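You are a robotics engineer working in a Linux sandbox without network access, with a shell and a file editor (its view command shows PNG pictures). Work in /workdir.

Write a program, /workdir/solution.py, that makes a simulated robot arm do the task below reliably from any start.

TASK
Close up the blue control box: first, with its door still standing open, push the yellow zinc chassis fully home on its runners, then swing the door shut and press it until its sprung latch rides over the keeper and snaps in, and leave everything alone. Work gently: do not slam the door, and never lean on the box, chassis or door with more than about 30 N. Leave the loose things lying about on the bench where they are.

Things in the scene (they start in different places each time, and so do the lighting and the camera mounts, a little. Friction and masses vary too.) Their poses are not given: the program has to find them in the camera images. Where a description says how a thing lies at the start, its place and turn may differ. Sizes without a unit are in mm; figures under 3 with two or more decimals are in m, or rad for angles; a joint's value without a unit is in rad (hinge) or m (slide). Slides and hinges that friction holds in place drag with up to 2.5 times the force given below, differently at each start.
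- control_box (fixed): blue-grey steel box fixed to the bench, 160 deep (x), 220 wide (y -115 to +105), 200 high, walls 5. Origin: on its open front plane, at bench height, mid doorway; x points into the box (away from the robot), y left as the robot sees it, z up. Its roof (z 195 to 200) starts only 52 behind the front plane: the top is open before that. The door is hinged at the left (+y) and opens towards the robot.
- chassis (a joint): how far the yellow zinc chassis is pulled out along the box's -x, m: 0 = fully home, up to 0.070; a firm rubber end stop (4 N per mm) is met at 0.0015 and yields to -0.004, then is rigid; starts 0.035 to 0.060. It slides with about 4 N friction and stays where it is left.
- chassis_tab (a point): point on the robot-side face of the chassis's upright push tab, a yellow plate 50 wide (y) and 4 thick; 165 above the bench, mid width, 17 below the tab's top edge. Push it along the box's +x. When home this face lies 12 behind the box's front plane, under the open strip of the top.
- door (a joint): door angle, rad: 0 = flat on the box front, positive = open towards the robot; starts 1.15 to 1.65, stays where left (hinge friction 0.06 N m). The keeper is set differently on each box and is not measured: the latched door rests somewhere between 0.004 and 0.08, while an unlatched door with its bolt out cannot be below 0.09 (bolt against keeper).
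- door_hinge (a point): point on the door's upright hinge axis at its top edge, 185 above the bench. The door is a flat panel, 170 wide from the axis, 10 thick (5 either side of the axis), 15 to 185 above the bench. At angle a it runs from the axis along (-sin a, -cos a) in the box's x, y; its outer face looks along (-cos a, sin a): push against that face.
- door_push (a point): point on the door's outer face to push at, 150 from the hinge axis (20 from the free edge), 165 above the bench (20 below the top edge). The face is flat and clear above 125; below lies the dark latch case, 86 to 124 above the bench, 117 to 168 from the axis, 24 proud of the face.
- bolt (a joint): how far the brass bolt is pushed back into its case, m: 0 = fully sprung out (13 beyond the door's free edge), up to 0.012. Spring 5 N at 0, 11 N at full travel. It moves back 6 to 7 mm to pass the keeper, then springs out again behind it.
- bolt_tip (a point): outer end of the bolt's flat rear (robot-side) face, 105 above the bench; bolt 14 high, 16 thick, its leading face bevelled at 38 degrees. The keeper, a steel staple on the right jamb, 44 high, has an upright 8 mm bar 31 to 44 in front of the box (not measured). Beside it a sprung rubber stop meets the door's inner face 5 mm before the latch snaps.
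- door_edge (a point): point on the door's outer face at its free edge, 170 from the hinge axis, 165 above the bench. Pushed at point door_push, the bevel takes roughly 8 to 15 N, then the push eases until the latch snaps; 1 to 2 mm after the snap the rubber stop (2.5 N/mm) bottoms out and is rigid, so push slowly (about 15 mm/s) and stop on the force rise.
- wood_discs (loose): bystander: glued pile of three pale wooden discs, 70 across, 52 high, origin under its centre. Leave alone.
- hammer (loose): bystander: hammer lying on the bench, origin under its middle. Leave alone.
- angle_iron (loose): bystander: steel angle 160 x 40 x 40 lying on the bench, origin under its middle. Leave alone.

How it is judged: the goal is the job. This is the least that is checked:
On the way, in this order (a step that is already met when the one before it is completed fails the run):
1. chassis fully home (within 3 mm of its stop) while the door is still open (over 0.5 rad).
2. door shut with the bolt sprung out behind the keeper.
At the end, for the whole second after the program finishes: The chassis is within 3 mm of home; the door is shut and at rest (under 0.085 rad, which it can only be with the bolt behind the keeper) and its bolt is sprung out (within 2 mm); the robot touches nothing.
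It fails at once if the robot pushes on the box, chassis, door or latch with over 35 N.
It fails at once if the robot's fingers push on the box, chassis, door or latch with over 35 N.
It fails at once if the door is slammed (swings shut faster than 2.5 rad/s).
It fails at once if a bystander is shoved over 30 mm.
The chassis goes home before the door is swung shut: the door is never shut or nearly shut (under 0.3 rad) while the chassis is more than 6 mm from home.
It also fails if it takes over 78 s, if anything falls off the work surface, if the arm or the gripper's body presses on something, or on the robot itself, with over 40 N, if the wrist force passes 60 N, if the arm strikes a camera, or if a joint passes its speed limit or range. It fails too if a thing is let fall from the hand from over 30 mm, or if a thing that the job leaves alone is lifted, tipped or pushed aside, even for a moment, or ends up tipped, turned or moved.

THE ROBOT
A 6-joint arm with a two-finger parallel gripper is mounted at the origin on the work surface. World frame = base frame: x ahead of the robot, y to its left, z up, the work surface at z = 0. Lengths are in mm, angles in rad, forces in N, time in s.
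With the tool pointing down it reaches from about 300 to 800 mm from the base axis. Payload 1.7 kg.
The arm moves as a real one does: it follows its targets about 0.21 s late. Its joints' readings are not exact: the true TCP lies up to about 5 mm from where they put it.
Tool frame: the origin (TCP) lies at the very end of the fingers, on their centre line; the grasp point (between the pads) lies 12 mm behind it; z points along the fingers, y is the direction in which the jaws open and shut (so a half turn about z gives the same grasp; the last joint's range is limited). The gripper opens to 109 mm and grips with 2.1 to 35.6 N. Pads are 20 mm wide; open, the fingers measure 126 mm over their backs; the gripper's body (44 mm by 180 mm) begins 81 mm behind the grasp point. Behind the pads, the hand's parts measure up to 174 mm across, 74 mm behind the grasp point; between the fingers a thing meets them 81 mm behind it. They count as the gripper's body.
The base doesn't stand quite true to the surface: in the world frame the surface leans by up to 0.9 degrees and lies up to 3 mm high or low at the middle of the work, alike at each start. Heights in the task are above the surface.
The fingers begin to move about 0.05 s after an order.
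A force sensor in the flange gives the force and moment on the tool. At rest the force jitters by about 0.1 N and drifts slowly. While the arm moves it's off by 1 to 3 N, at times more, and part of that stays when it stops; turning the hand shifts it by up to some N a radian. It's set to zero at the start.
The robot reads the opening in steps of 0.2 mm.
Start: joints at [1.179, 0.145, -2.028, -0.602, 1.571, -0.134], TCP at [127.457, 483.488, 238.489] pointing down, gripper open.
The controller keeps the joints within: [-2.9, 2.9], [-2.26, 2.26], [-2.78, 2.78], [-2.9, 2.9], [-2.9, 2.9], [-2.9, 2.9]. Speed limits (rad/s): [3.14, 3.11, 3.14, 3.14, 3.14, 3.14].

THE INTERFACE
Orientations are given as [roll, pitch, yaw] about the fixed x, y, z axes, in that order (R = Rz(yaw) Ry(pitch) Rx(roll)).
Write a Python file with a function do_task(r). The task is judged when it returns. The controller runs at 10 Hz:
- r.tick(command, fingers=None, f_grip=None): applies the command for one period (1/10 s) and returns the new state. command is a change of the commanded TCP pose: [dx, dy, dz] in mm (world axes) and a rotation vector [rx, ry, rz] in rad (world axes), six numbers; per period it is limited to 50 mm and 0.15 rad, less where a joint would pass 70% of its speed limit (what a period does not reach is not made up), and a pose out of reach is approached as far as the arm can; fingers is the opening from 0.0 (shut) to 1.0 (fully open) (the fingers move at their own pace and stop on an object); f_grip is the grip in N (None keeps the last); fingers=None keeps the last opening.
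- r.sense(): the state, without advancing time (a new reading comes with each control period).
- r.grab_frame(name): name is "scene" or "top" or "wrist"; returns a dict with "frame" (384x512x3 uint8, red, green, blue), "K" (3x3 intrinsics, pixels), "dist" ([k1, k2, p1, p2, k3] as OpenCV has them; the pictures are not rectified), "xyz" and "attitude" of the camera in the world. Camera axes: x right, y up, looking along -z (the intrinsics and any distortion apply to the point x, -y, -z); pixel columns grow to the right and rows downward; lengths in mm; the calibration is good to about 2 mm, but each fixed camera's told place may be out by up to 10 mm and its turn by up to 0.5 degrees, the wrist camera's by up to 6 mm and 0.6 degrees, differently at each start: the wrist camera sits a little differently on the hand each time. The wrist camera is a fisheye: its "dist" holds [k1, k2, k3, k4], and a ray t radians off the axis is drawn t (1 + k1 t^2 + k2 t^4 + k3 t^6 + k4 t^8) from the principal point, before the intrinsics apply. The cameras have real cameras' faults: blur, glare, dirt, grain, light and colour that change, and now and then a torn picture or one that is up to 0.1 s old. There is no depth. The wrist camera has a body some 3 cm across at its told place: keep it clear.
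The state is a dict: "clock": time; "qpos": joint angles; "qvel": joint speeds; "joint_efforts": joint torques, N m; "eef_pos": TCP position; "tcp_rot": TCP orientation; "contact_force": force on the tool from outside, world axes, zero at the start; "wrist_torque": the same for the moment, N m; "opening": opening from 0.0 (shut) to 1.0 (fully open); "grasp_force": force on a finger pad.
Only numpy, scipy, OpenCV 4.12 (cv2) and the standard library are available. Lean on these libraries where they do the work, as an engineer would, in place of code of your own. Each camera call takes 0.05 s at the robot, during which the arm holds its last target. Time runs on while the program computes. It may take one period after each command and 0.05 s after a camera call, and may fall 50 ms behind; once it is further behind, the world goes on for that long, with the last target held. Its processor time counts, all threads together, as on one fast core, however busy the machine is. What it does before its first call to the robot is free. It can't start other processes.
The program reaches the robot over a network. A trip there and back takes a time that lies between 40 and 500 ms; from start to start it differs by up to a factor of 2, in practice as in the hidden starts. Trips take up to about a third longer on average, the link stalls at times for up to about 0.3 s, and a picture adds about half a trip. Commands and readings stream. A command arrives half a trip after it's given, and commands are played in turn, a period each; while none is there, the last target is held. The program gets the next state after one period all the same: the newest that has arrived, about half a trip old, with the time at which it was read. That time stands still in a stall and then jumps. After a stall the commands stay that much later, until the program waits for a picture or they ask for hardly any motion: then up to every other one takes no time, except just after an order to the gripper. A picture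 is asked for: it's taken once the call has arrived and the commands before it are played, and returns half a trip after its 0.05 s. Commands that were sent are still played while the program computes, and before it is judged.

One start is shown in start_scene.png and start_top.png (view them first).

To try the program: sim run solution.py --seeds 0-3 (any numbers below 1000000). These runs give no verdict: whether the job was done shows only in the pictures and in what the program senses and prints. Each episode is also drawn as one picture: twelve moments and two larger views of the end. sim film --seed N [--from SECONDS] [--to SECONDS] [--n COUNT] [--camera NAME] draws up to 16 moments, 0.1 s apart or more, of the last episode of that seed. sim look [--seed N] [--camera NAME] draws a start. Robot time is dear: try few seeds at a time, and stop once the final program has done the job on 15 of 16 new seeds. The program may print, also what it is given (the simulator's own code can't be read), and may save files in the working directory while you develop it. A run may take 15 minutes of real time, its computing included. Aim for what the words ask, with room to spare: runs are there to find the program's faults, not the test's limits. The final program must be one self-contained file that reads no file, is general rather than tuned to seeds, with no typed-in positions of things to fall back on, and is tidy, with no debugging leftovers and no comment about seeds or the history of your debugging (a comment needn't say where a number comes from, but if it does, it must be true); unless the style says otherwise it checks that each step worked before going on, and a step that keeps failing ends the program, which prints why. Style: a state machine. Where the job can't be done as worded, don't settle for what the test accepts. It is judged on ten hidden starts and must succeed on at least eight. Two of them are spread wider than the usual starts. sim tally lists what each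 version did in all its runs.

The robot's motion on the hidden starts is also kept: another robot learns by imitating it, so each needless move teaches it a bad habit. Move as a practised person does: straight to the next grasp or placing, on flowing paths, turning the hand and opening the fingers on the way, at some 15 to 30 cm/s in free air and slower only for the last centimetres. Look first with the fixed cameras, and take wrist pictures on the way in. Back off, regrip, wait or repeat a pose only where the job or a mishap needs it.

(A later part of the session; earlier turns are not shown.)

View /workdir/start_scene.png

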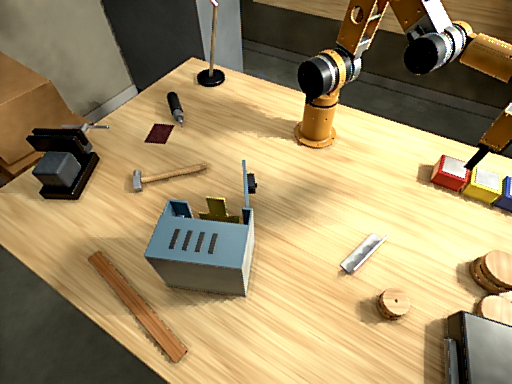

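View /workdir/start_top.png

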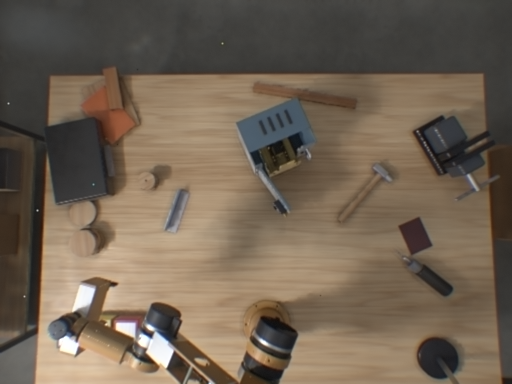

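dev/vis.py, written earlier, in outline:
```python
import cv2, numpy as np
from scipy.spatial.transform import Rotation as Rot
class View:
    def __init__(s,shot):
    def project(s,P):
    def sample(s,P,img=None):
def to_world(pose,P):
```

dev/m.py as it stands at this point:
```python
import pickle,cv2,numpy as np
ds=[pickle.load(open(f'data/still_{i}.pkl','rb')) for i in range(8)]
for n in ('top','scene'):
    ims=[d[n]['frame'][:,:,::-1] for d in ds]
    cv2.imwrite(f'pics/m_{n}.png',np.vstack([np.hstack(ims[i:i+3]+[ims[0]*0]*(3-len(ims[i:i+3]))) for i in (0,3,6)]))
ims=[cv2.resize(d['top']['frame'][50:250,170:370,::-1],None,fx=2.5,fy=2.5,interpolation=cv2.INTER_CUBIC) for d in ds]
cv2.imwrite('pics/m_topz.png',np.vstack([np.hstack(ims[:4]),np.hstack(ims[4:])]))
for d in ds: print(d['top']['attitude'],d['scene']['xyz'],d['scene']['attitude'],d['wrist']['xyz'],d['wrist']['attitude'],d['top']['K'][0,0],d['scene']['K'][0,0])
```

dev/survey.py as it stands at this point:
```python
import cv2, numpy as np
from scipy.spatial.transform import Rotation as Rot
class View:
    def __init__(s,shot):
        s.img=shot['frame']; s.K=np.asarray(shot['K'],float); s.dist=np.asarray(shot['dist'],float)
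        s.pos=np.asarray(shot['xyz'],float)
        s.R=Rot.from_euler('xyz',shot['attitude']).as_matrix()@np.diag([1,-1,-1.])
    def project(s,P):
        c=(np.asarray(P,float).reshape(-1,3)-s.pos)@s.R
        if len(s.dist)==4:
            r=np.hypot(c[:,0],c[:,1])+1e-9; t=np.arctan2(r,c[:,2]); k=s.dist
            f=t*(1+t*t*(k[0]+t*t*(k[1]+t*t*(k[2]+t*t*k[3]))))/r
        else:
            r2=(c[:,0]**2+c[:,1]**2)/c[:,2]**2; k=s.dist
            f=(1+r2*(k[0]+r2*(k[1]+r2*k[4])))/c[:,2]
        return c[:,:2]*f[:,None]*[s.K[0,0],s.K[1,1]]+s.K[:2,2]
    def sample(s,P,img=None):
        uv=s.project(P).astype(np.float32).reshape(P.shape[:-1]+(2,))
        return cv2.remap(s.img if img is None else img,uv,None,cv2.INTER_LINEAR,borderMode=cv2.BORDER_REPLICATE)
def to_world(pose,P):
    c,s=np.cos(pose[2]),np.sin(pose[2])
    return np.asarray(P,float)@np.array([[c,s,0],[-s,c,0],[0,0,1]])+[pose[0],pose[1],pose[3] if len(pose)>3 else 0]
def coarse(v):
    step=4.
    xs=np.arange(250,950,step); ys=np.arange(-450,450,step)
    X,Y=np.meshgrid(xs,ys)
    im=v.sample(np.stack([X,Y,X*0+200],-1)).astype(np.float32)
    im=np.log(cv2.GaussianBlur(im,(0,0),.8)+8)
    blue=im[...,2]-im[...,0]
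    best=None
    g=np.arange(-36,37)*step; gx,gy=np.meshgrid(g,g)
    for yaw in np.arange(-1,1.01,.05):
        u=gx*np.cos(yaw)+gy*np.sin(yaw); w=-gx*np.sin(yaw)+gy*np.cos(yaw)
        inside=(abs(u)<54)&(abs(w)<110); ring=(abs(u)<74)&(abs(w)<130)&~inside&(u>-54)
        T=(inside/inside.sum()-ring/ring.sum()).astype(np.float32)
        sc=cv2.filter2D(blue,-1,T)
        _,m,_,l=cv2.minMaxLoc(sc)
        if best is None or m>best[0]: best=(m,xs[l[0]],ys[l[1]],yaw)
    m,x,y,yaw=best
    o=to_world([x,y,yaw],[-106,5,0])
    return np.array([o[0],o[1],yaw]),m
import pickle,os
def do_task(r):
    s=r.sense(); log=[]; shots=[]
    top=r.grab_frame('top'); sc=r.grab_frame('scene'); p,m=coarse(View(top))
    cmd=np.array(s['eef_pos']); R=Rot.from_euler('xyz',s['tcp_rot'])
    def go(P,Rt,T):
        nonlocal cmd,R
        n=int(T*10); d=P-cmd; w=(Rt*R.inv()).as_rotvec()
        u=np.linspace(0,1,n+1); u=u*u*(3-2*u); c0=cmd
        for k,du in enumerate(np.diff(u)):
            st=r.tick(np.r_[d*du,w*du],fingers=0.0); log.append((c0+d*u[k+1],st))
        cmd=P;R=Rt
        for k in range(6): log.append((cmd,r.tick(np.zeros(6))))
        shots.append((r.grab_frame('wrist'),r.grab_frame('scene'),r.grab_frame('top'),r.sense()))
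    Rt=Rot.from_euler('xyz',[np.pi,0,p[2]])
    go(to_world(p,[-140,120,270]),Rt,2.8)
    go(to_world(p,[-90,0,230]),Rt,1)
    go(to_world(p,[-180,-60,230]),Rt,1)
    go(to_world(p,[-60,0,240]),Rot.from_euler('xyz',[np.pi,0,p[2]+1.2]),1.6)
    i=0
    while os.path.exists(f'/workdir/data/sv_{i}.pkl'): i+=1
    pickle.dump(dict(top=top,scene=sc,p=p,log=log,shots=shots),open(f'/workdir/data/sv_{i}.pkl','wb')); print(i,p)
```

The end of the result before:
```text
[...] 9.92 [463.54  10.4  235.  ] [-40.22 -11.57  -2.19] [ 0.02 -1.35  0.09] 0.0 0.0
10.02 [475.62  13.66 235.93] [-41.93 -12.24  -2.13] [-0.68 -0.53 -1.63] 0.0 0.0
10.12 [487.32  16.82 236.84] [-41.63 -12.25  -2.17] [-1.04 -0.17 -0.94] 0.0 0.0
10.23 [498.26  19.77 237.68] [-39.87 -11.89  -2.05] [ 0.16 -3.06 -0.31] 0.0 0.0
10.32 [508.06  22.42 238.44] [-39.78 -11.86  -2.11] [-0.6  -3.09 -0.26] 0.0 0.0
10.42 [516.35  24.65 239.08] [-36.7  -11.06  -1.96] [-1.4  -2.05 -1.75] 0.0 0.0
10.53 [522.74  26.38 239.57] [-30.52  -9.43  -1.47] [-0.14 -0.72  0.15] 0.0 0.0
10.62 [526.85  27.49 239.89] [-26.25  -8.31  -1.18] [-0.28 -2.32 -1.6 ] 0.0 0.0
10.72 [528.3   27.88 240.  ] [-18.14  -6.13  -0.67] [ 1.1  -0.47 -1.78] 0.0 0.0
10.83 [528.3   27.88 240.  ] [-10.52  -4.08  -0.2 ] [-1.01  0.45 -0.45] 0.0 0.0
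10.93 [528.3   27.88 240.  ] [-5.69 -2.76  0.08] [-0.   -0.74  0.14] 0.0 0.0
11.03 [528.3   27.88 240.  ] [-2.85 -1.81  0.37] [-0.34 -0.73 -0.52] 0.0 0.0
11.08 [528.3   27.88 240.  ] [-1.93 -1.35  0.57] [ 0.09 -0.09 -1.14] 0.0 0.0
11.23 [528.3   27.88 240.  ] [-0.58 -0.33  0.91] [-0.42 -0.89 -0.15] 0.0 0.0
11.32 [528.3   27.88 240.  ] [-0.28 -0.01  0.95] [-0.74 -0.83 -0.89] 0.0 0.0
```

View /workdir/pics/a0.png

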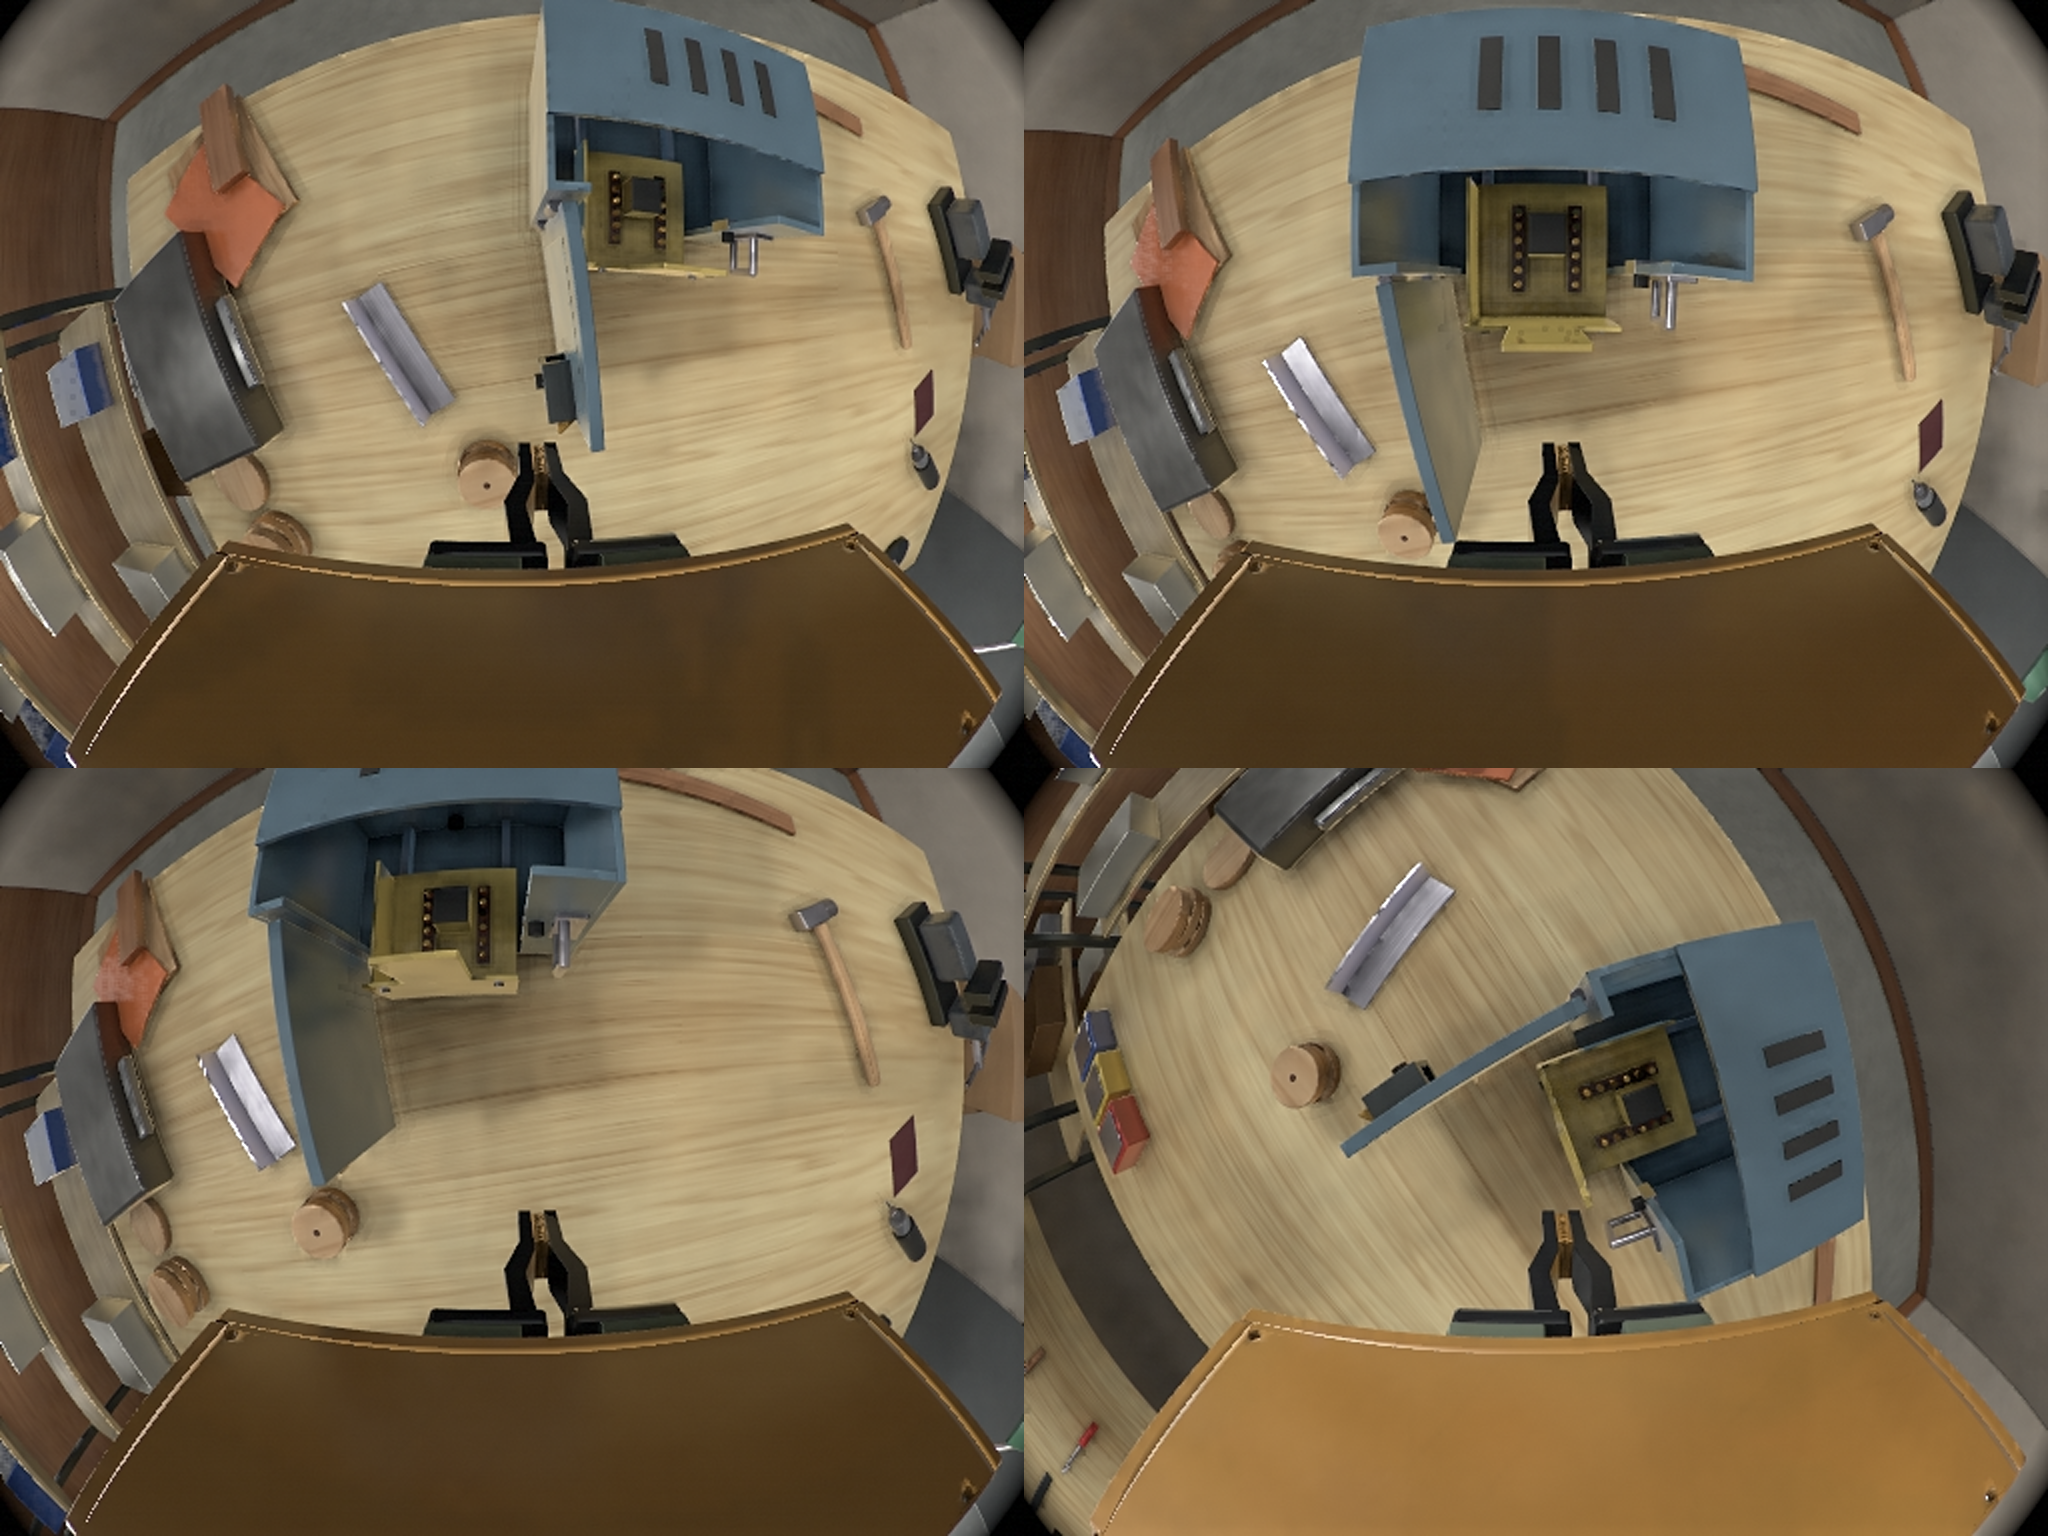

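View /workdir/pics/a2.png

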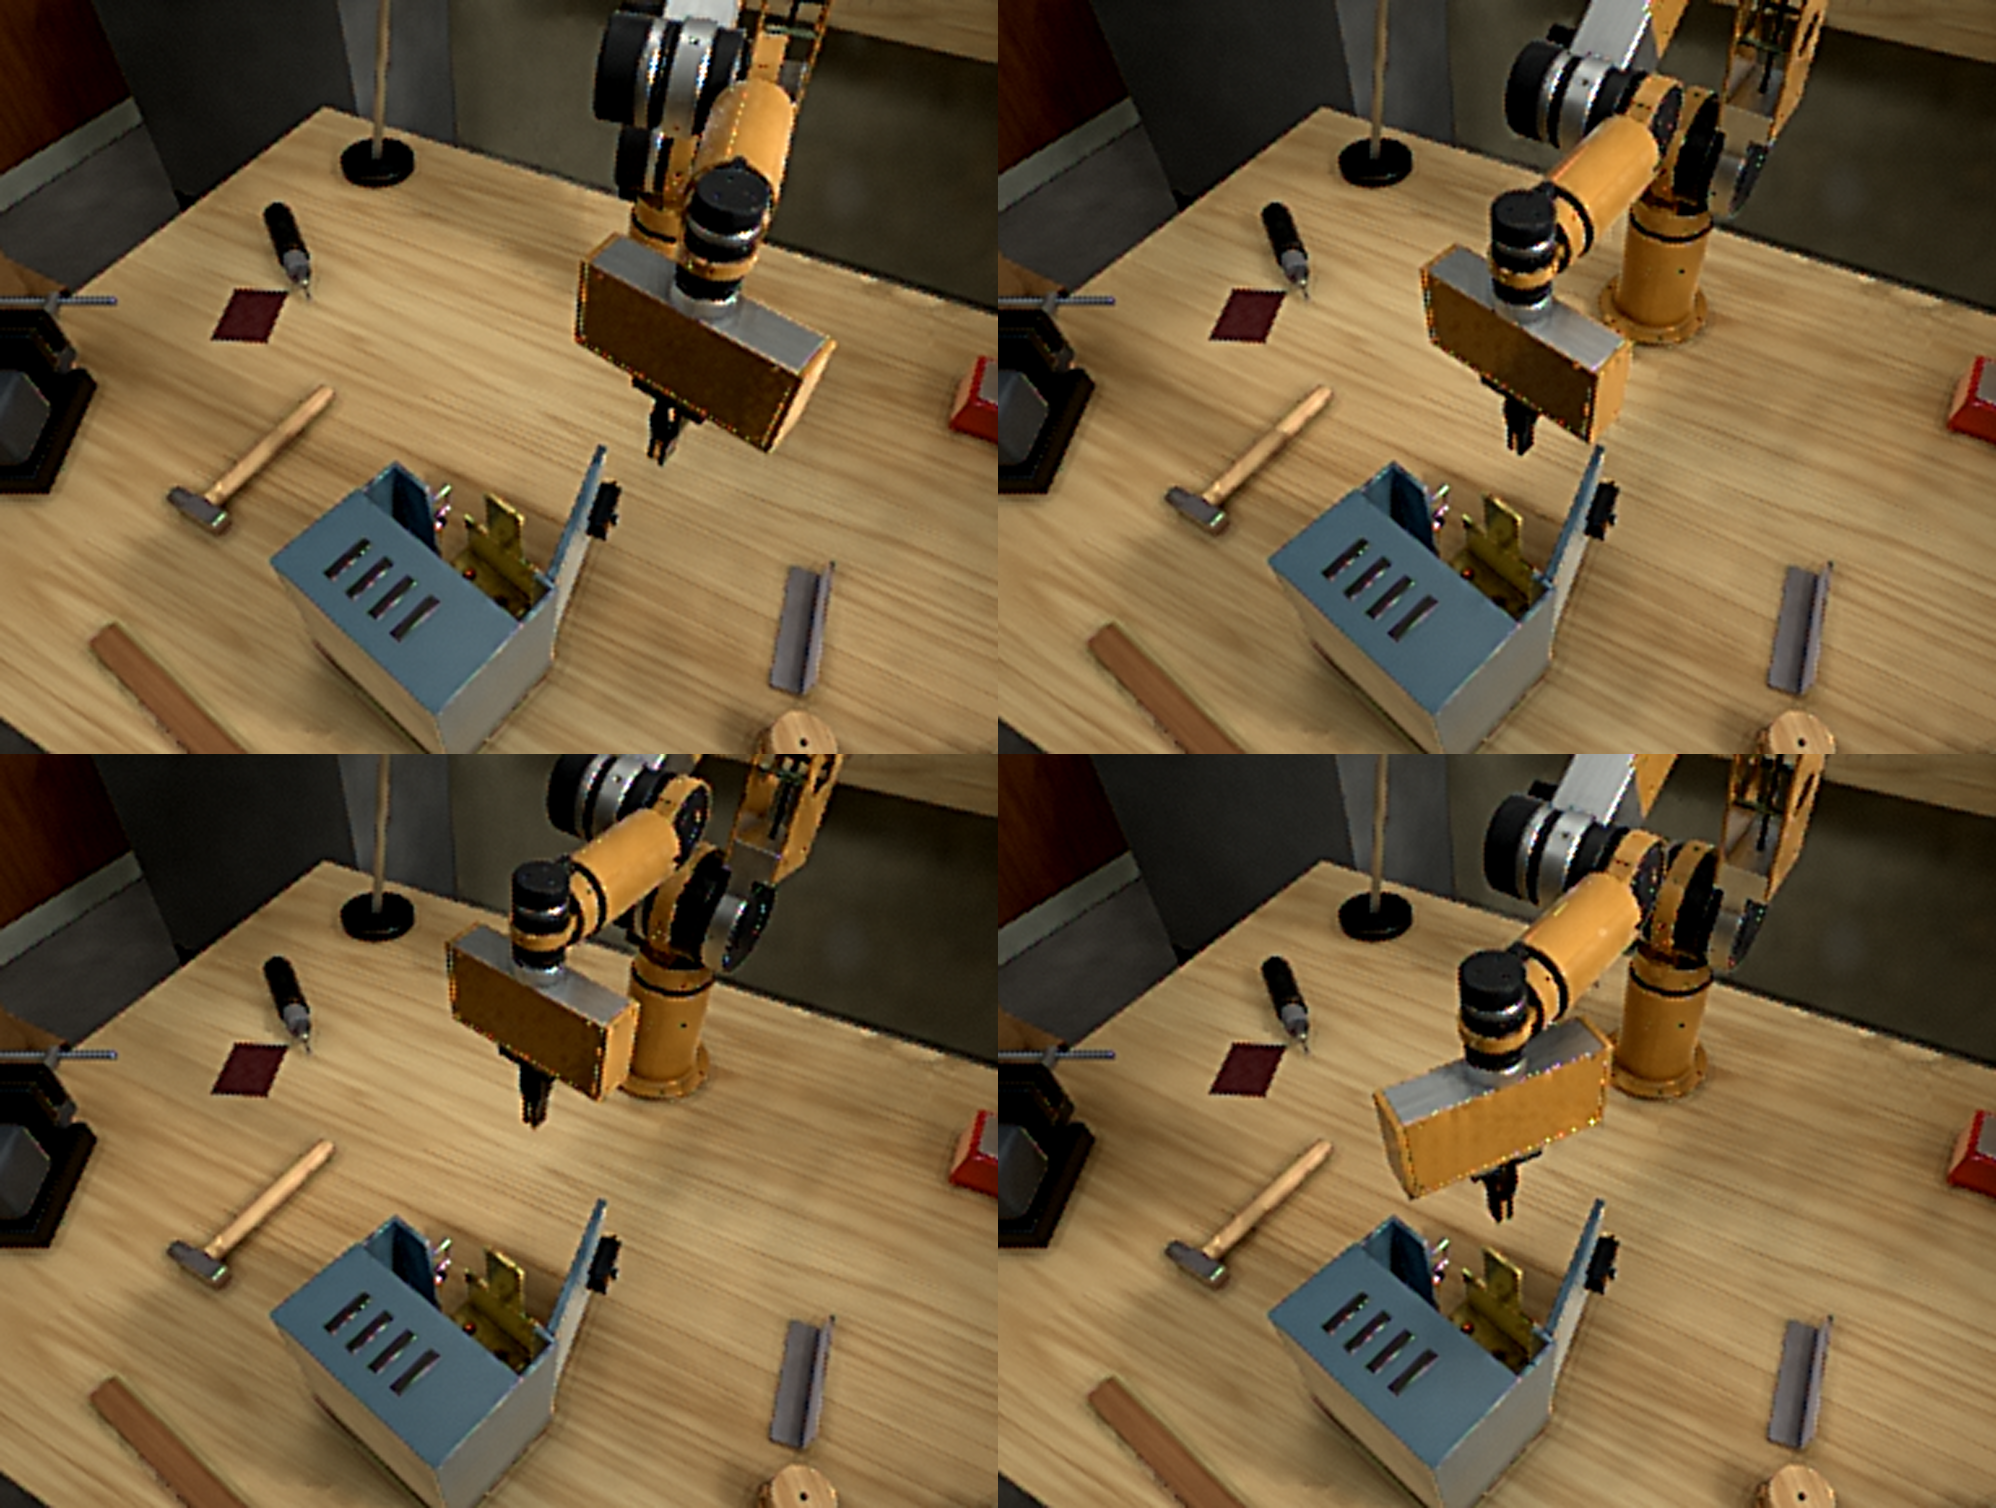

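```bash
cd /workdir; cat > dev/t2.py <<'E'
import sys; sys.path.insert(0,'dev')
from vis import *
import pickle
from scipy.optimize import least_squares
np.set_printoptions(precision=3,suppress=True,linewidth=200)
d=pickle.load(open('data/sv_0.pkl','rb'))
# hand-picked roof corners, 2x mosaic coordinates
pts={1:[((52,105,200),(1351,182)),((52,-115,200),(1757,189)),((160,105,200),(1367,26)),((160,-115,200),(1738,39))],
     3:[((52,105,200),(1671,944)),((52,-115,200),(1754,1275)),((160,105,200),(1815,922)),((160,-115,200),(1864,1219))]}
out=[]
for k,pp in pts.items():
    v=View(d['shots'][k][0]); P=np.array([a for a,b in pp],float); uv=(np.array([b for a,b in pp])-[1024*(k%2),768*(k//2)]-.5)/2
    s=least_squares(lambda q:(v.project(to_world(q,P))-uv).ravel(),np.r_[d['p'],0]); print(s.x,s.fun)
    for z in (200,185):
        X,Y=np.meshgrid(np.arange(-200,180,.4),np.arange(130,-130,-.4))
        im=v.sample(to_world(s.x,np.stack([X,Y,X*0+z],-1)))[:,:,::-1].copy()
        for x in range(-200,180,20): cv2.line(im,(int((x+200)/.4),0),(int((x+200)/.4),700),(0,0,255) if x%100==0 else (200,200,200),1)
        for y in range(-120,130,20): cv2.line(im,(0,int((130-y)/.4)),(1000,int((130-y)/.4)),(0,0,255) if y%100==0 else (200,200,200),1)
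        out.append(im)
cv2.imwrite('pics/a.png',np.vstack([np.hstack(out[:2]),np.hstack(out[2:])]))
E
python3 dev/t2.py
```

View /workdir/pics/a.png

```text
[635.187 124.2    -0.151  -1.576] [-0.763 -0.421  0.54   0.239  0.885  0.886 -0.416 -0.408]
[633.213 126.068  -0.157  -1.568] [ 1.651  0.032  0.111  1.149 -1.541 -0.943 -0.963 -0.23 ]
```

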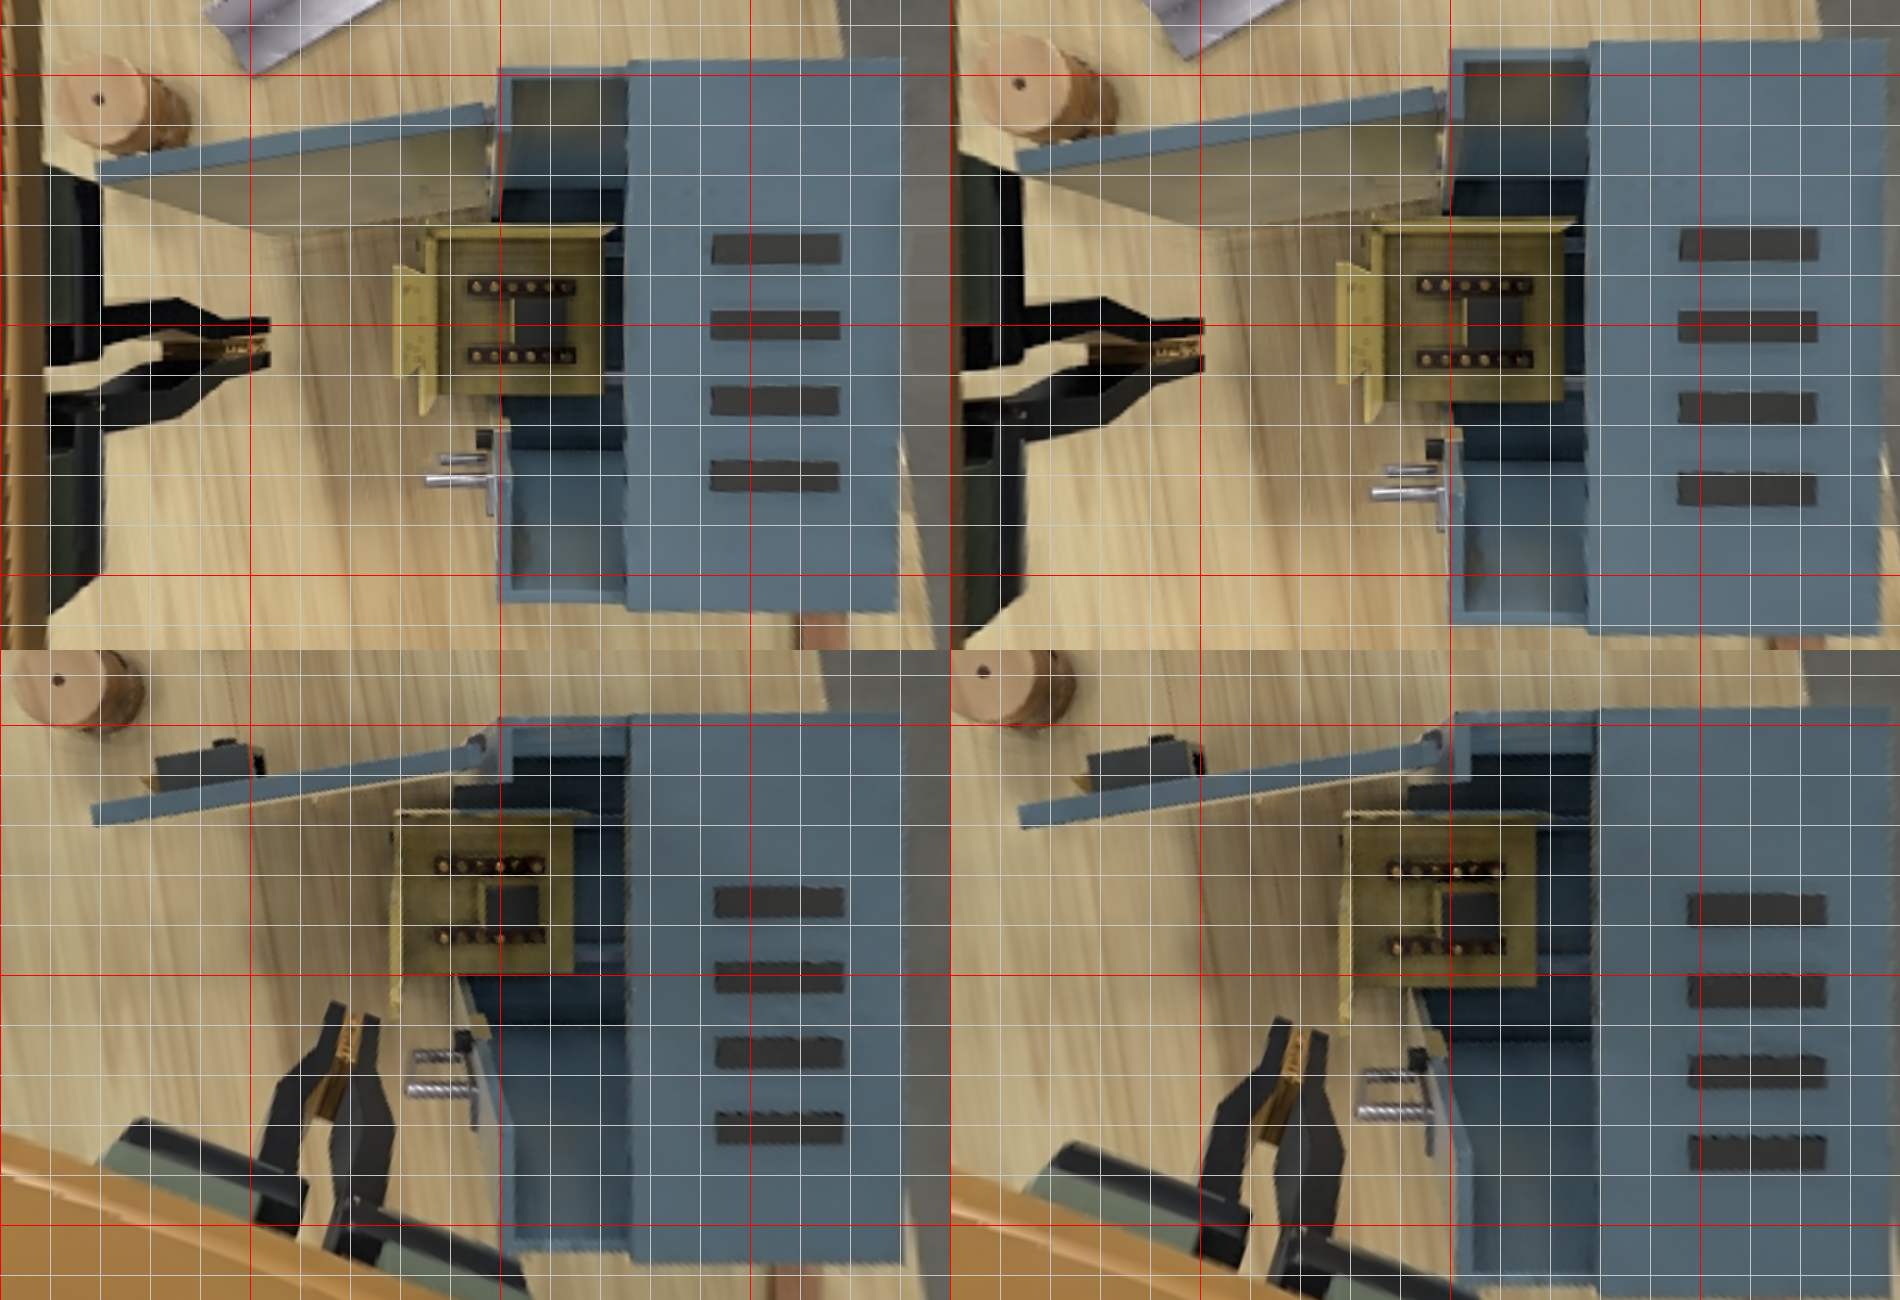

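```bash
cd /workdir; cat > dev/part_vision.py <<'E'
"""Close up the control box: push the chassis home, swing the door shut, latch it.

The shut fingers serve as a peg. The box is found with a fixed camera and measured
again with the wrist camera on the way in; both pushes end on a force rise.
Units: mm, rad, N, s. "Box frame": x into the box, y to the left, z up.
"""
from dataclasses import dataclass, replace

import cv2
import numpy as np
from scipy.interpolate import BSpline
from scipy.optimize import least_squares
from scipy.spatial.transform import Rotation

cv2.setNumThreads(1)

# The box, in its own frame. Slots and hinge place were measured in wrist pictures.
ROOF_X, ROOF_Y, ROOF_Z = (52.0, 160.0), (-115.0, 105.0), 200.0
ROOF_CENTRE = np.array([np.mean(ROOF_X), np.mean(ROOF_Y), ROOF_Z])
WALL_Z = 195.0
SLOT_X, SLOT_YS, SLOT_HALF = (85.0, 135.0), (30.0, 0.0, -30.0, -60.0), 6.0
HINGE = np.array([-6.0, 90.0, 0.0])
DOOR_WIDTH, DOOR_HALF, DOOR_TOP = 170.0, 5.0, 185.0


# ---------------------------------------------------------------- geometry

@dataclass(frozen=True)
class Box:
    """Pose of the box frame in the world."""
    x: float
    y: float
    z: float
    yaw: float

    @property
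    def axes(self):
        c, s = np.cos(self.yaw), np.sin(self.yaw)
        return np.array([[c, s, 0.0], [-s, c, 0.0], [0.0, 0.0, 1.0]])

    def to_world(self, points):
        return np.asarray(points, float) @ self.axes + [self.x, self.y, self.z]

    def from_world(self, points):
        return (np.asarray(points, float) - [self.x, self.y, self.z]) @ self.axes.T


def door_point(angle, radius, out, z):
    """Box-frame points `radius` along the door and `out` off its mid plane."""
    angle, radius, out, z = np.broadcast_arrays(angle, radius, out, z)
    s, c = np.sin(angle), np.cos(angle)
    return HINGE + np.stack([-radius * s - out * c, -radius * c + out * s, z], -1)


# ------------------------------------------------------------------ vision

class View:
    """One calibrated picture, kept as log colour so that contrast ignores exposure."""

    def __init__(self, shot):
        smooth = cv2.GaussianBlur(shot["frame"].astype(np.float32), (0, 0), 0.8)
        self.image = cv2.log(smooth + 8.0)
        self.K = np.asarray(shot["K"], float)
        self.dist = np.asarray(shot["dist"], float)
        self.place = np.asarray(shot["xyz"], float)
        self.axes = Rotation.from_euler("xyz", shot["attitude"]).as_matrix() * [1, -1, -1]

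    def project(self, points):
        """Pixels of world points; any leading shape is kept."""
        rays = ((points - self.place) @ self.axes).reshape(-1, 1, 3)
        zero = np.zeros(3)
        if len(self.dist) == 4:
            pixels = cv2.fisheye.distortPoints(rays[..., :2] / np.maximum(rays[..., 2:], 1.0),
                                               self.K, self.dist)
        else:
            pixels = cv2.projectPoints(rays, zero, zero, self.K, self.dist)[0]
        return pixels.reshape(points.shape[:-1] + (2,))

    def colour(self, pixels):
        """Log colour at a two-dimensional array of pixels."""
        return cv2.remap(self.image, pixels.astype(np.float32), None, cv2.INTER_LINEAR,
                         borderMode=cv2.BORDER_REPLICATE)

    def contains(self, pixels):
        return np.all((pixels > 3) & (pixels < np.array(self.image.shape[1::-1]) - 4), -1)


def roof_filters(yaw, cell):
    """Zero-sum filters for the roof at a yaw: one for blueness, one for brightness."""
    reach = np.arange(-round(150 / cell), round(150 / cell) + 1) * cell
    grid = np.stack(np.meshgrid(reach, reach, [0.0]), -1)[:, :, 0]
    x, y, _ = np.moveaxis(Box(0, 0, 0, yaw).from_world(grid) + ROOF_CENTRE, -1, 0)

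    def within(x0, x1, y0, y1):
        return (x > x0) & (x < x1) & (y > y0) & (y < y1)

    def contrast(high, low):
        return (high / high.sum() - low / low.sum()).astype(np.float32)

    roof = within(*ROOF_X, *ROOF_Y)
    around = within(ROOF_X[0], ROOF_X[1] + 20, ROOF_Y[0] - 20, ROOF_Y[1] + 20) & ~roof
    slots = np.any([within(*SLOT_X, s - SLOT_HALF, s + SLOT_HALF) for s in SLOT_YS], 0)
    grille = within(SLOT_X[0] - 12, SLOT_X[1] + 12, SLOT_YS[-1] - 20, SLOT_YS[0] + 20)
    return contrast(roof & ~slots, around), contrast(grille & ~slots, slots)


def match_roof(view, centre, reach, yaws, cell=5.0):
    """Coarse box pose: best match of the slotted blue roof within `reach` of `centre`."""
    xs, ys = (c + np.arange(-r - 150, r + 150 + cell, cell) for c, r in zip(centre, reach))
    plan = view.colour(view.project(np.stack(np.meshgrid(xs, ys, [ROOF_Z]), -1)[:, :, 0]))
    blueness, brightness = plan[..., 2] - plan[..., 0], plan.mean(-1)
    best = (-np.inf,)
    for yaw in yaws:
        for_blue, for_bright = roof_filters(yaw, cell)
        blue = cv2.matchTemplate(blueness, for_blue, cv2.TM_CCORR)
        slotted = cv2.matchTemplate(brightness, for_bright, cv2.TM_CCORR)
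        _, score, _, (i, j) = cv2.minMaxLoc(np.maximum(blue, 0) * np.maximum(slotted, 0))
        margin = len(for_blue) // 2
        best = max(best, (score, xs[i + margin], ys[j + margin], yaw))
    _, x, y, yaw = best
    origin = Box(x, y, ROOF_Z, yaw).to_world(-ROOF_CENTRE)
    return Box(*origin, yaw)


def box_edges():
    """Points on the box's top edges, their tangents, and which of them rim a slot."""
    (x0, x1), (y0, y1) = ROOF_X, ROOF_Y
    lines = [((x0, y0, ROOF_Z), (x1, y0, ROOF_Z)), ((x1, y0, ROOF_Z), (x1, y1, ROOF_Z)),
             ((x1, y1, ROOF_Z), (x0, y1, ROOF_Z)), ((x0, y1, WALL_Z), (x0, y0, WALL_Z)),
             ((0, y0, WALL_Z), (x0, y0, WALL_Z)), ((x0, y1, WALL_Z), (0, y1, WALL_Z))]
    outline = len(lines)
    for s in SLOT_YS:
        rim = [(SLOT_X[0], s - SLOT_HALF, ROOF_Z), (SLOT_X[1], s - SLOT_HALF, ROOF_Z),
               (SLOT_X[1], s + SLOT_HALF, ROOF_Z), (SLOT_X[0], s + SLOT_HALF, ROOF_Z)]
        lines += zip(rim, rim[1:] + rim[:1])
    points, tangents, slot = [], [], []
    for k, (a, b) in enumerate(np.array(lines, float)):
        length = np.linalg.norm(b - a)
        count = round(length / 8)
        points += list(a + np.outer((np.arange(count) + 0.5) / count, b - a))
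        tangents += [(b - a) / length] * count
        slot += [k >= outline] * count
    return np.array(points), np.array(tangents), np.array(slot)


EDGE_POINTS, EDGE_TANGENTS, EDGE_IS_SLOT = box_edges()


def find_edges(view, points, tangents, reach):
    """Strongest colour step within `reach` mm across each level edge, given in the world.

    Returns the pixel found, the edge's unit normal in the picture, and the step in
    log colour towards the right of the tangent (NaN where there is no clear edge).
    """
    across = np.cross(tangents, [0, 0, 1.0])
    offsets = np.linspace(-reach, reach, 25)
    track = view.project(points[:, None] + offsets[:, None] * across[:, None])
    along = view.project(points + tangents) - track[:, 12]
    along /= np.linalg.norm(along, axis=1, keepdims=True) + 1e-9
    normal = along[:, ::-1] * [1, -1]
    normal *= np.sign(np.sum(normal * (track[:, -1] - track[:, 0]), 1, keepdims=True))
    steps = sum(view.colour(track + (normal + k * along)[:, None])
                - view.colour(track - (normal - k * along)[:, None]) for k in (-1.5, 0, 1.5)) / 3
    strength = np.linalg.norm(steps, axis=-1)
    rows, peak = np.arange(len(points)), strength.argmax(1)
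    pixels, step = track[rows, peak], steps[rows, peak]
    clear = (peak > 0) & (peak < 24) & (strength[rows, peak] > 0.08) & view.contains(pixels)
    step[~clear] = np.nan
    return pixels, normal, step


def fit_box(view, box, free_height):
    """Refine a pose on the box's top edges; also returns the share of edges that agree."""
    def pose(p):
        return Box(p[0], p[1], p[2], p[3] / 100)

    p = np.array([box.x, box.y, box.z, box.yaw * 100])
    height_weight = 0.1 if free_height else 10.0
    for reach in (8.0, 5.0, 4.0):
        box = pose(p)
        pixels, normal, step = find_edges(view, box.to_world(EDGE_POINTS),
                                          EDGE_TANGENTS @ box.axes, reach)
        good = np.isfinite(step[:, 0]) & (~EDGE_IS_SLOT | (step.sum(1) > 0))
        if good.sum() < 20:
            return box, 0.0

        def misfit(q):
            off = view.project(pose(q).to_world(EDGE_POINTS[good])) - pixels[good]
            return np.append(np.sum(off * normal[good], 1), height_weight * q[2])

        result = least_squares(misfit, p, loss="soft_l1", f_scale=0.5, max_nfev=6)
        p = result.x
    box = pose(p)
    scale = view.K[0, 0] / np.linalg.norm(box.to_world(ROOF_CENTRE) - view.place)
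    agree = np.sum(np.abs(result.fun[:-1]) < max(2.0 * scale, 0.7))
    return box, agree / len(EDGE_POINTS)


def measure_door(view, box):
    """Door angle from its top face, a strip of the roof's colour; None if not seen."""
    patch = np.stack(np.meshgrid(np.arange(58.0, 80, 4), np.arange(-100.0, 100, 10), [ROOF_Z]), -1)
    paint = np.median(view.colour(view.project(box.to_world(patch[:, :, 0]))), (0, 1))
    angles, radii = np.arange(-0.05, 2.0, 0.01), np.arange(30.0, DOOR_WIDTH - 4, 5)

    def strip(out):
        return view.colour(view.project(box.to_world(
            door_point(angles[:, None], radii, out, DOOR_TOP))))

    def differs(a, b):
        d = a - b
        light = d.mean(-1, keepdims=True)
        return np.minimum(np.linalg.norm(d - 0.7 * light, axis=-1), 0.25)

    top = strip(0.0)
    score = (differs(strip(-9.0), top) + differs(strip(9.0), top) - 2 * differs(top, paint)).mean(1)
    angle = angles[score.argmax()]

    side = np.repeat([-DOOR_HALF, DOOR_HALF], len(radii))
    radius = np.tile(radii, 2)
    for reach in (4.5, 3.0):
        points = box.to_world(door_point(angle, radius, side, DOOR_TOP))
        tangents = box.to_world(door_point(angle, radius + 1, side, DOOR_TOP)) - points
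        pixels, normal, step = find_edges(view, points, tangents, reach)
        good = np.isfinite(step[:, 0])
        if good.mean() < 0.35:
            return None

        def misfit(q):
            edge = door_point(q[0] / 100, radius[good], side[good] + q[1], DOOR_TOP)
            off = view.project(box.to_world(edge)) - pixels[good]
            return np.append(np.sum(off * normal[good], 1), q[1])

        result = least_squares(misfit, [angle * 100, 0.0], loss="soft_l1", f_scale=0.5, max_nfev=6)
        angle = result.x[0] / 100
    DBG.append((score.max(), good.mean(), result.x[1], np.mean(np.abs(result.fun[:-1]) < 1.2)))
    return angle if score.max() > 0.0 else None
DBG=[]
E
cat > dev/t3.py <<'E'
import sys; sys.path.insert(0,'dev')
from part_vision import *
import part_vision as pv
import pickle,time
np.set_printoptions(precision=3,suppress=True,linewidth=200)
def f(b): return np.array([b.x,b.y,b.z,b.yaw])
for i in range(8):
    d=pickle.load(open(f'data/still_{i}.pkl','rb'))
    for n in ('top','top2','scene'):
        t=time.process_time(); v=View(d[n]); b0=match_roof(v,(650,0),(280,400),np.arange(-1,1.01,.08)); t1=time.process_time()
        b,q=fit_box(v,b0,False); t2=time.process_time(); a=measure_door(v,b)
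        print(i,n,f(b0),f(b),round(q,2),a,np.array(DBG[-1]),np.diff([t,t1,t2,time.process_time()]))
for i in range(2):
    d=pickle.load(open(f'data/sv_{i}.pkl','rb'))
    v=View(d['top']); bt,q=fit_box(v,match_roof(v,(650,0),(280,400),np.arange(-1,1.01,.08)),False); print(f(bt),measure_door(v,bt))
    for s in d['shots']:
        t=time.process_time(); v=View(s[0]); b0=match_roof(v,bt.to_world(ROOF_CENTRE)[:2],(35,35),[bt.yaw]); t1=time.process_time()
        b,q=fit_box(v,b0,True); t2=time.process_time(); a=measure_door(v,b)
        print(i,f(b0),f(b),round(q,2),a,np.array(DBG[-1]),np.diff([t,t1,t2,time.process_time()]))
E
OMP_NUM_THREADS=1 OPENBLAS_NUM_THREADS=1 python3 dev/t3.py
```

```text
0 top [606.226  19.673   0.     -0.44 ] [602.211  20.083   0.005  -0.437] 0.86 None [-0.183  0.393 -0.044  1.   ] [0.04  0.016 0.011]
0 top2 [610.496  27.008   0.     -0.52 ] [602.161  20.29    0.005  -0.438] 0.84 None [-0.183  0.393 -0.044  1.   ] [0.034 0.014 0.008]
0 scene [591.226  24.673   0.     -0.44 ] [588.021  27.721  -0.005  -0.444] 0.67 1.4788633080589244 [0.315 0.732 0.019 1.   ] [0.028 0.012 0.011]
1 top [610.361  47.654   0.     -0.12 ] [608.72   48.901  -0.003  -0.132] 0.94 1.1487843544471021 [0.005 0.732 0.001 1.   ] [0.027 0.013 0.01 ]
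1 top2 [610.361  47.654   0.     -0.12 ] [608.696  48.884  -0.003  -0.132] 0.93 1.148983488734369 [ 0.002  0.804 -0.1    1.   ] [0.029 0.012 0.01 ]
1 scene [620.361  32.654   0.     -0.12 ] [618.324  36.575  -0.005  -0.132] 0.9 1.1690481121734733 [ 0.291  1.    -0.41   1.   ] [0.026 0.012 0.01 ]
2 top [664.51   14.099   0.     -0.28 ] [661.587  12.459   0.002  -0.264] 0.92 None [ 0.291  1.    -0.41   1.   ] [0.026 0.013 0.009]
2 top2 [664.51   14.099   0.     -0.28 ] [661.725  12.496   0.003  -0.265] 0.91 None [-0.235  0.357  0.084  1.   ] [0.03  0.013 0.011]
2 scene [649.51    9.099   0.     -0.28 ] [645.663   5.865   0.01   -0.262] 0.78 1.6351680445754193 [0.249 0.768 0.863 0.93 ] [0.029 0.013 0.01 ]
3 top [582.106  15.959   0.     -0.2  ] [583.556  17.276   0.004  -0.22 ] 0.86 None [-0.196  0.536 -0.235  1.   ] [0.029 0.012 0.01 ]
3 top2 [582.106  15.959   0.     -0.2  ] [583.535  17.311   0.004  -0.221] 0.88 None [-0.195  0.536 -0.14   1.   ] [0.025 0.013 0.01 ]
3 scene [582.106  20.959   0.     -0.2  ] [579.775  22.962  -0.002  -0.207] 0.71 1.2243900895518143 [0.325 1.    1.448 1.   ] [0.03  0.012 0.011]
4 top [630.361 112.654   0.     -0.12 ] [627.896 120.905  -0.001  -0.172] 0.92 None [-0.223  0.929 -1.416  1.   ] [0.028 0.013 0.01 ]
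4 top2 [625.361 117.654   0.     -0.12 ] [627.823 121.052  -0.001  -0.173] 0.92 None [-0.223  0.929 -1.416  1.   ] [0.025 0.012 0.008]
4 scene [632.106 120.959   0.     -0.2  ] [627.665 118.31    0.011  -0.158] 0.68 1.4305709111959561 [0.346 0.964 1.355 1.   ] [0.029 0.013 0.011]
5 top [600.361  -7.346   0.     -0.12 ] [595.862  -2.566   0.001  -0.16 ] 0.78 None [-0.118  0.5   -0.218  1.   ] [0.025 0.012 0.01 ]
5 top2 [600.361  -7.346   0.     -0.12 ] [595.845  -2.116  -0.     -0.163] 0.76 None [-0.105  0.5   -0.186  1.   ] [0.03  0.012 0.01 ]
5 scene [607.106   0.959   0.     -0.2  ] [601.592  -1.045   0.011  -0.163] 0.71 1.2248935105579983 [ 0.316  0.982 -0.115  1.   ] [0.029 0.013 0.011]
6 top [507.556 107.021   0.     -0.36 ] [507.463 112.749  -0.002  -0.392] 0.88 None [-0.015  0.589 -1.218  1.   ] [0.026 0.012 0.01 ]
6 top2 [507.556 107.021   0.     -0.36 ] [507.484 112.846  -0.002  -0.393] 0.87 None [-0.017  0.589 -1.17   1.   ] [0.024 0.012 0.011]
6 scene [507.556 107.021   0.     -0.36 ] [507.792 108.22    0.007  -0.373] 0.72 1.6766565593940477 [0.204 0.679 0.747 1.   ] [0.026 0.012 0.011]
7 top [609.164 182.275   0.      0.12 ] [604.76  179.506   0.001   0.129] 0.88 None [-0.113  0.732  1.222  0.951] [0.026 0.013 0.01 ]
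7 top2 [609.164 182.275   0.      0.12 ] [604.753 179.597   0.001   0.129] 0.88 None [-0.112  0.714  0.875  1.   ] [0.026 0.012 0.01 ]
7 scene [599.164 182.275   0.      0.12 ] [599.129 182.788   0.011   0.123] 0.75 1.3842584902832553 [0.312 0.714 0.608 0.95 ] [0.026 0.012 0.011]
[627.896 120.905  -0.001  -0.172] None
0 [637.896 125.905   0.     -0.172] [635.17  124.348  -2.075  -0.155] 0.89 1.4235549375253669 [ 0.407  0.964 -0.148  1.   ] [0.005 0.009 0.007]
0 [637.896 125.905   0.     -0.172] [634.304 125.335  -0.474  -0.158] 0.98 1.4099568085468317 [ 0.444  0.982 -0.56   0.964] [0.005 0.009 0.007]
0 [622.896 130.905   0.     -0.172] [616.694 128.611  -0.616  -0.155] 0.21 1.4055727743906612 [ 0.11   0.429 -2.547  0.917] [0.003 0.008 0.007]
0 [632.896 125.905   0.     -0.172] [633.828 124.998  -0.846  -0.152] 0.99 1.4257716264711615 [ 0.461  1.    -0.458  0.929] [0.003 0.009 0.007]
[583.556  17.276   0.004  -0.22 ] None
1 [583.556  22.276   0.     -0.22 ] [580.733  26.789   3.602  -0.218] 0.91 1.2121744579462252 [0.365 0.946 0.132 1.   ] [0.004 0.01  0.008]
1 [583.556  27.276   0.     -0.22 ] [580.724  28.026   5.478  -0.223] 0.94 1.1954090633914534 [ 0.438  0.982 -0.231  1.   ] [0.005 0.011 0.007]
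1 [583.556  32.276   0.     -0.22 ] [581.203  27.544   4.963  -0.224] 0.31 1.1954164019688616 [ 0.337  1.    -0.188  1.   ] [0.003 0.009 0.007]
1 [583.556  22.276   0.     -0.22 ] [580.44   27.189   4.551  -0.219] 0.98 1.2096598228617055 [ 0.458  1.    -0.524  0.982] [0.003 0.008 0.008]
```

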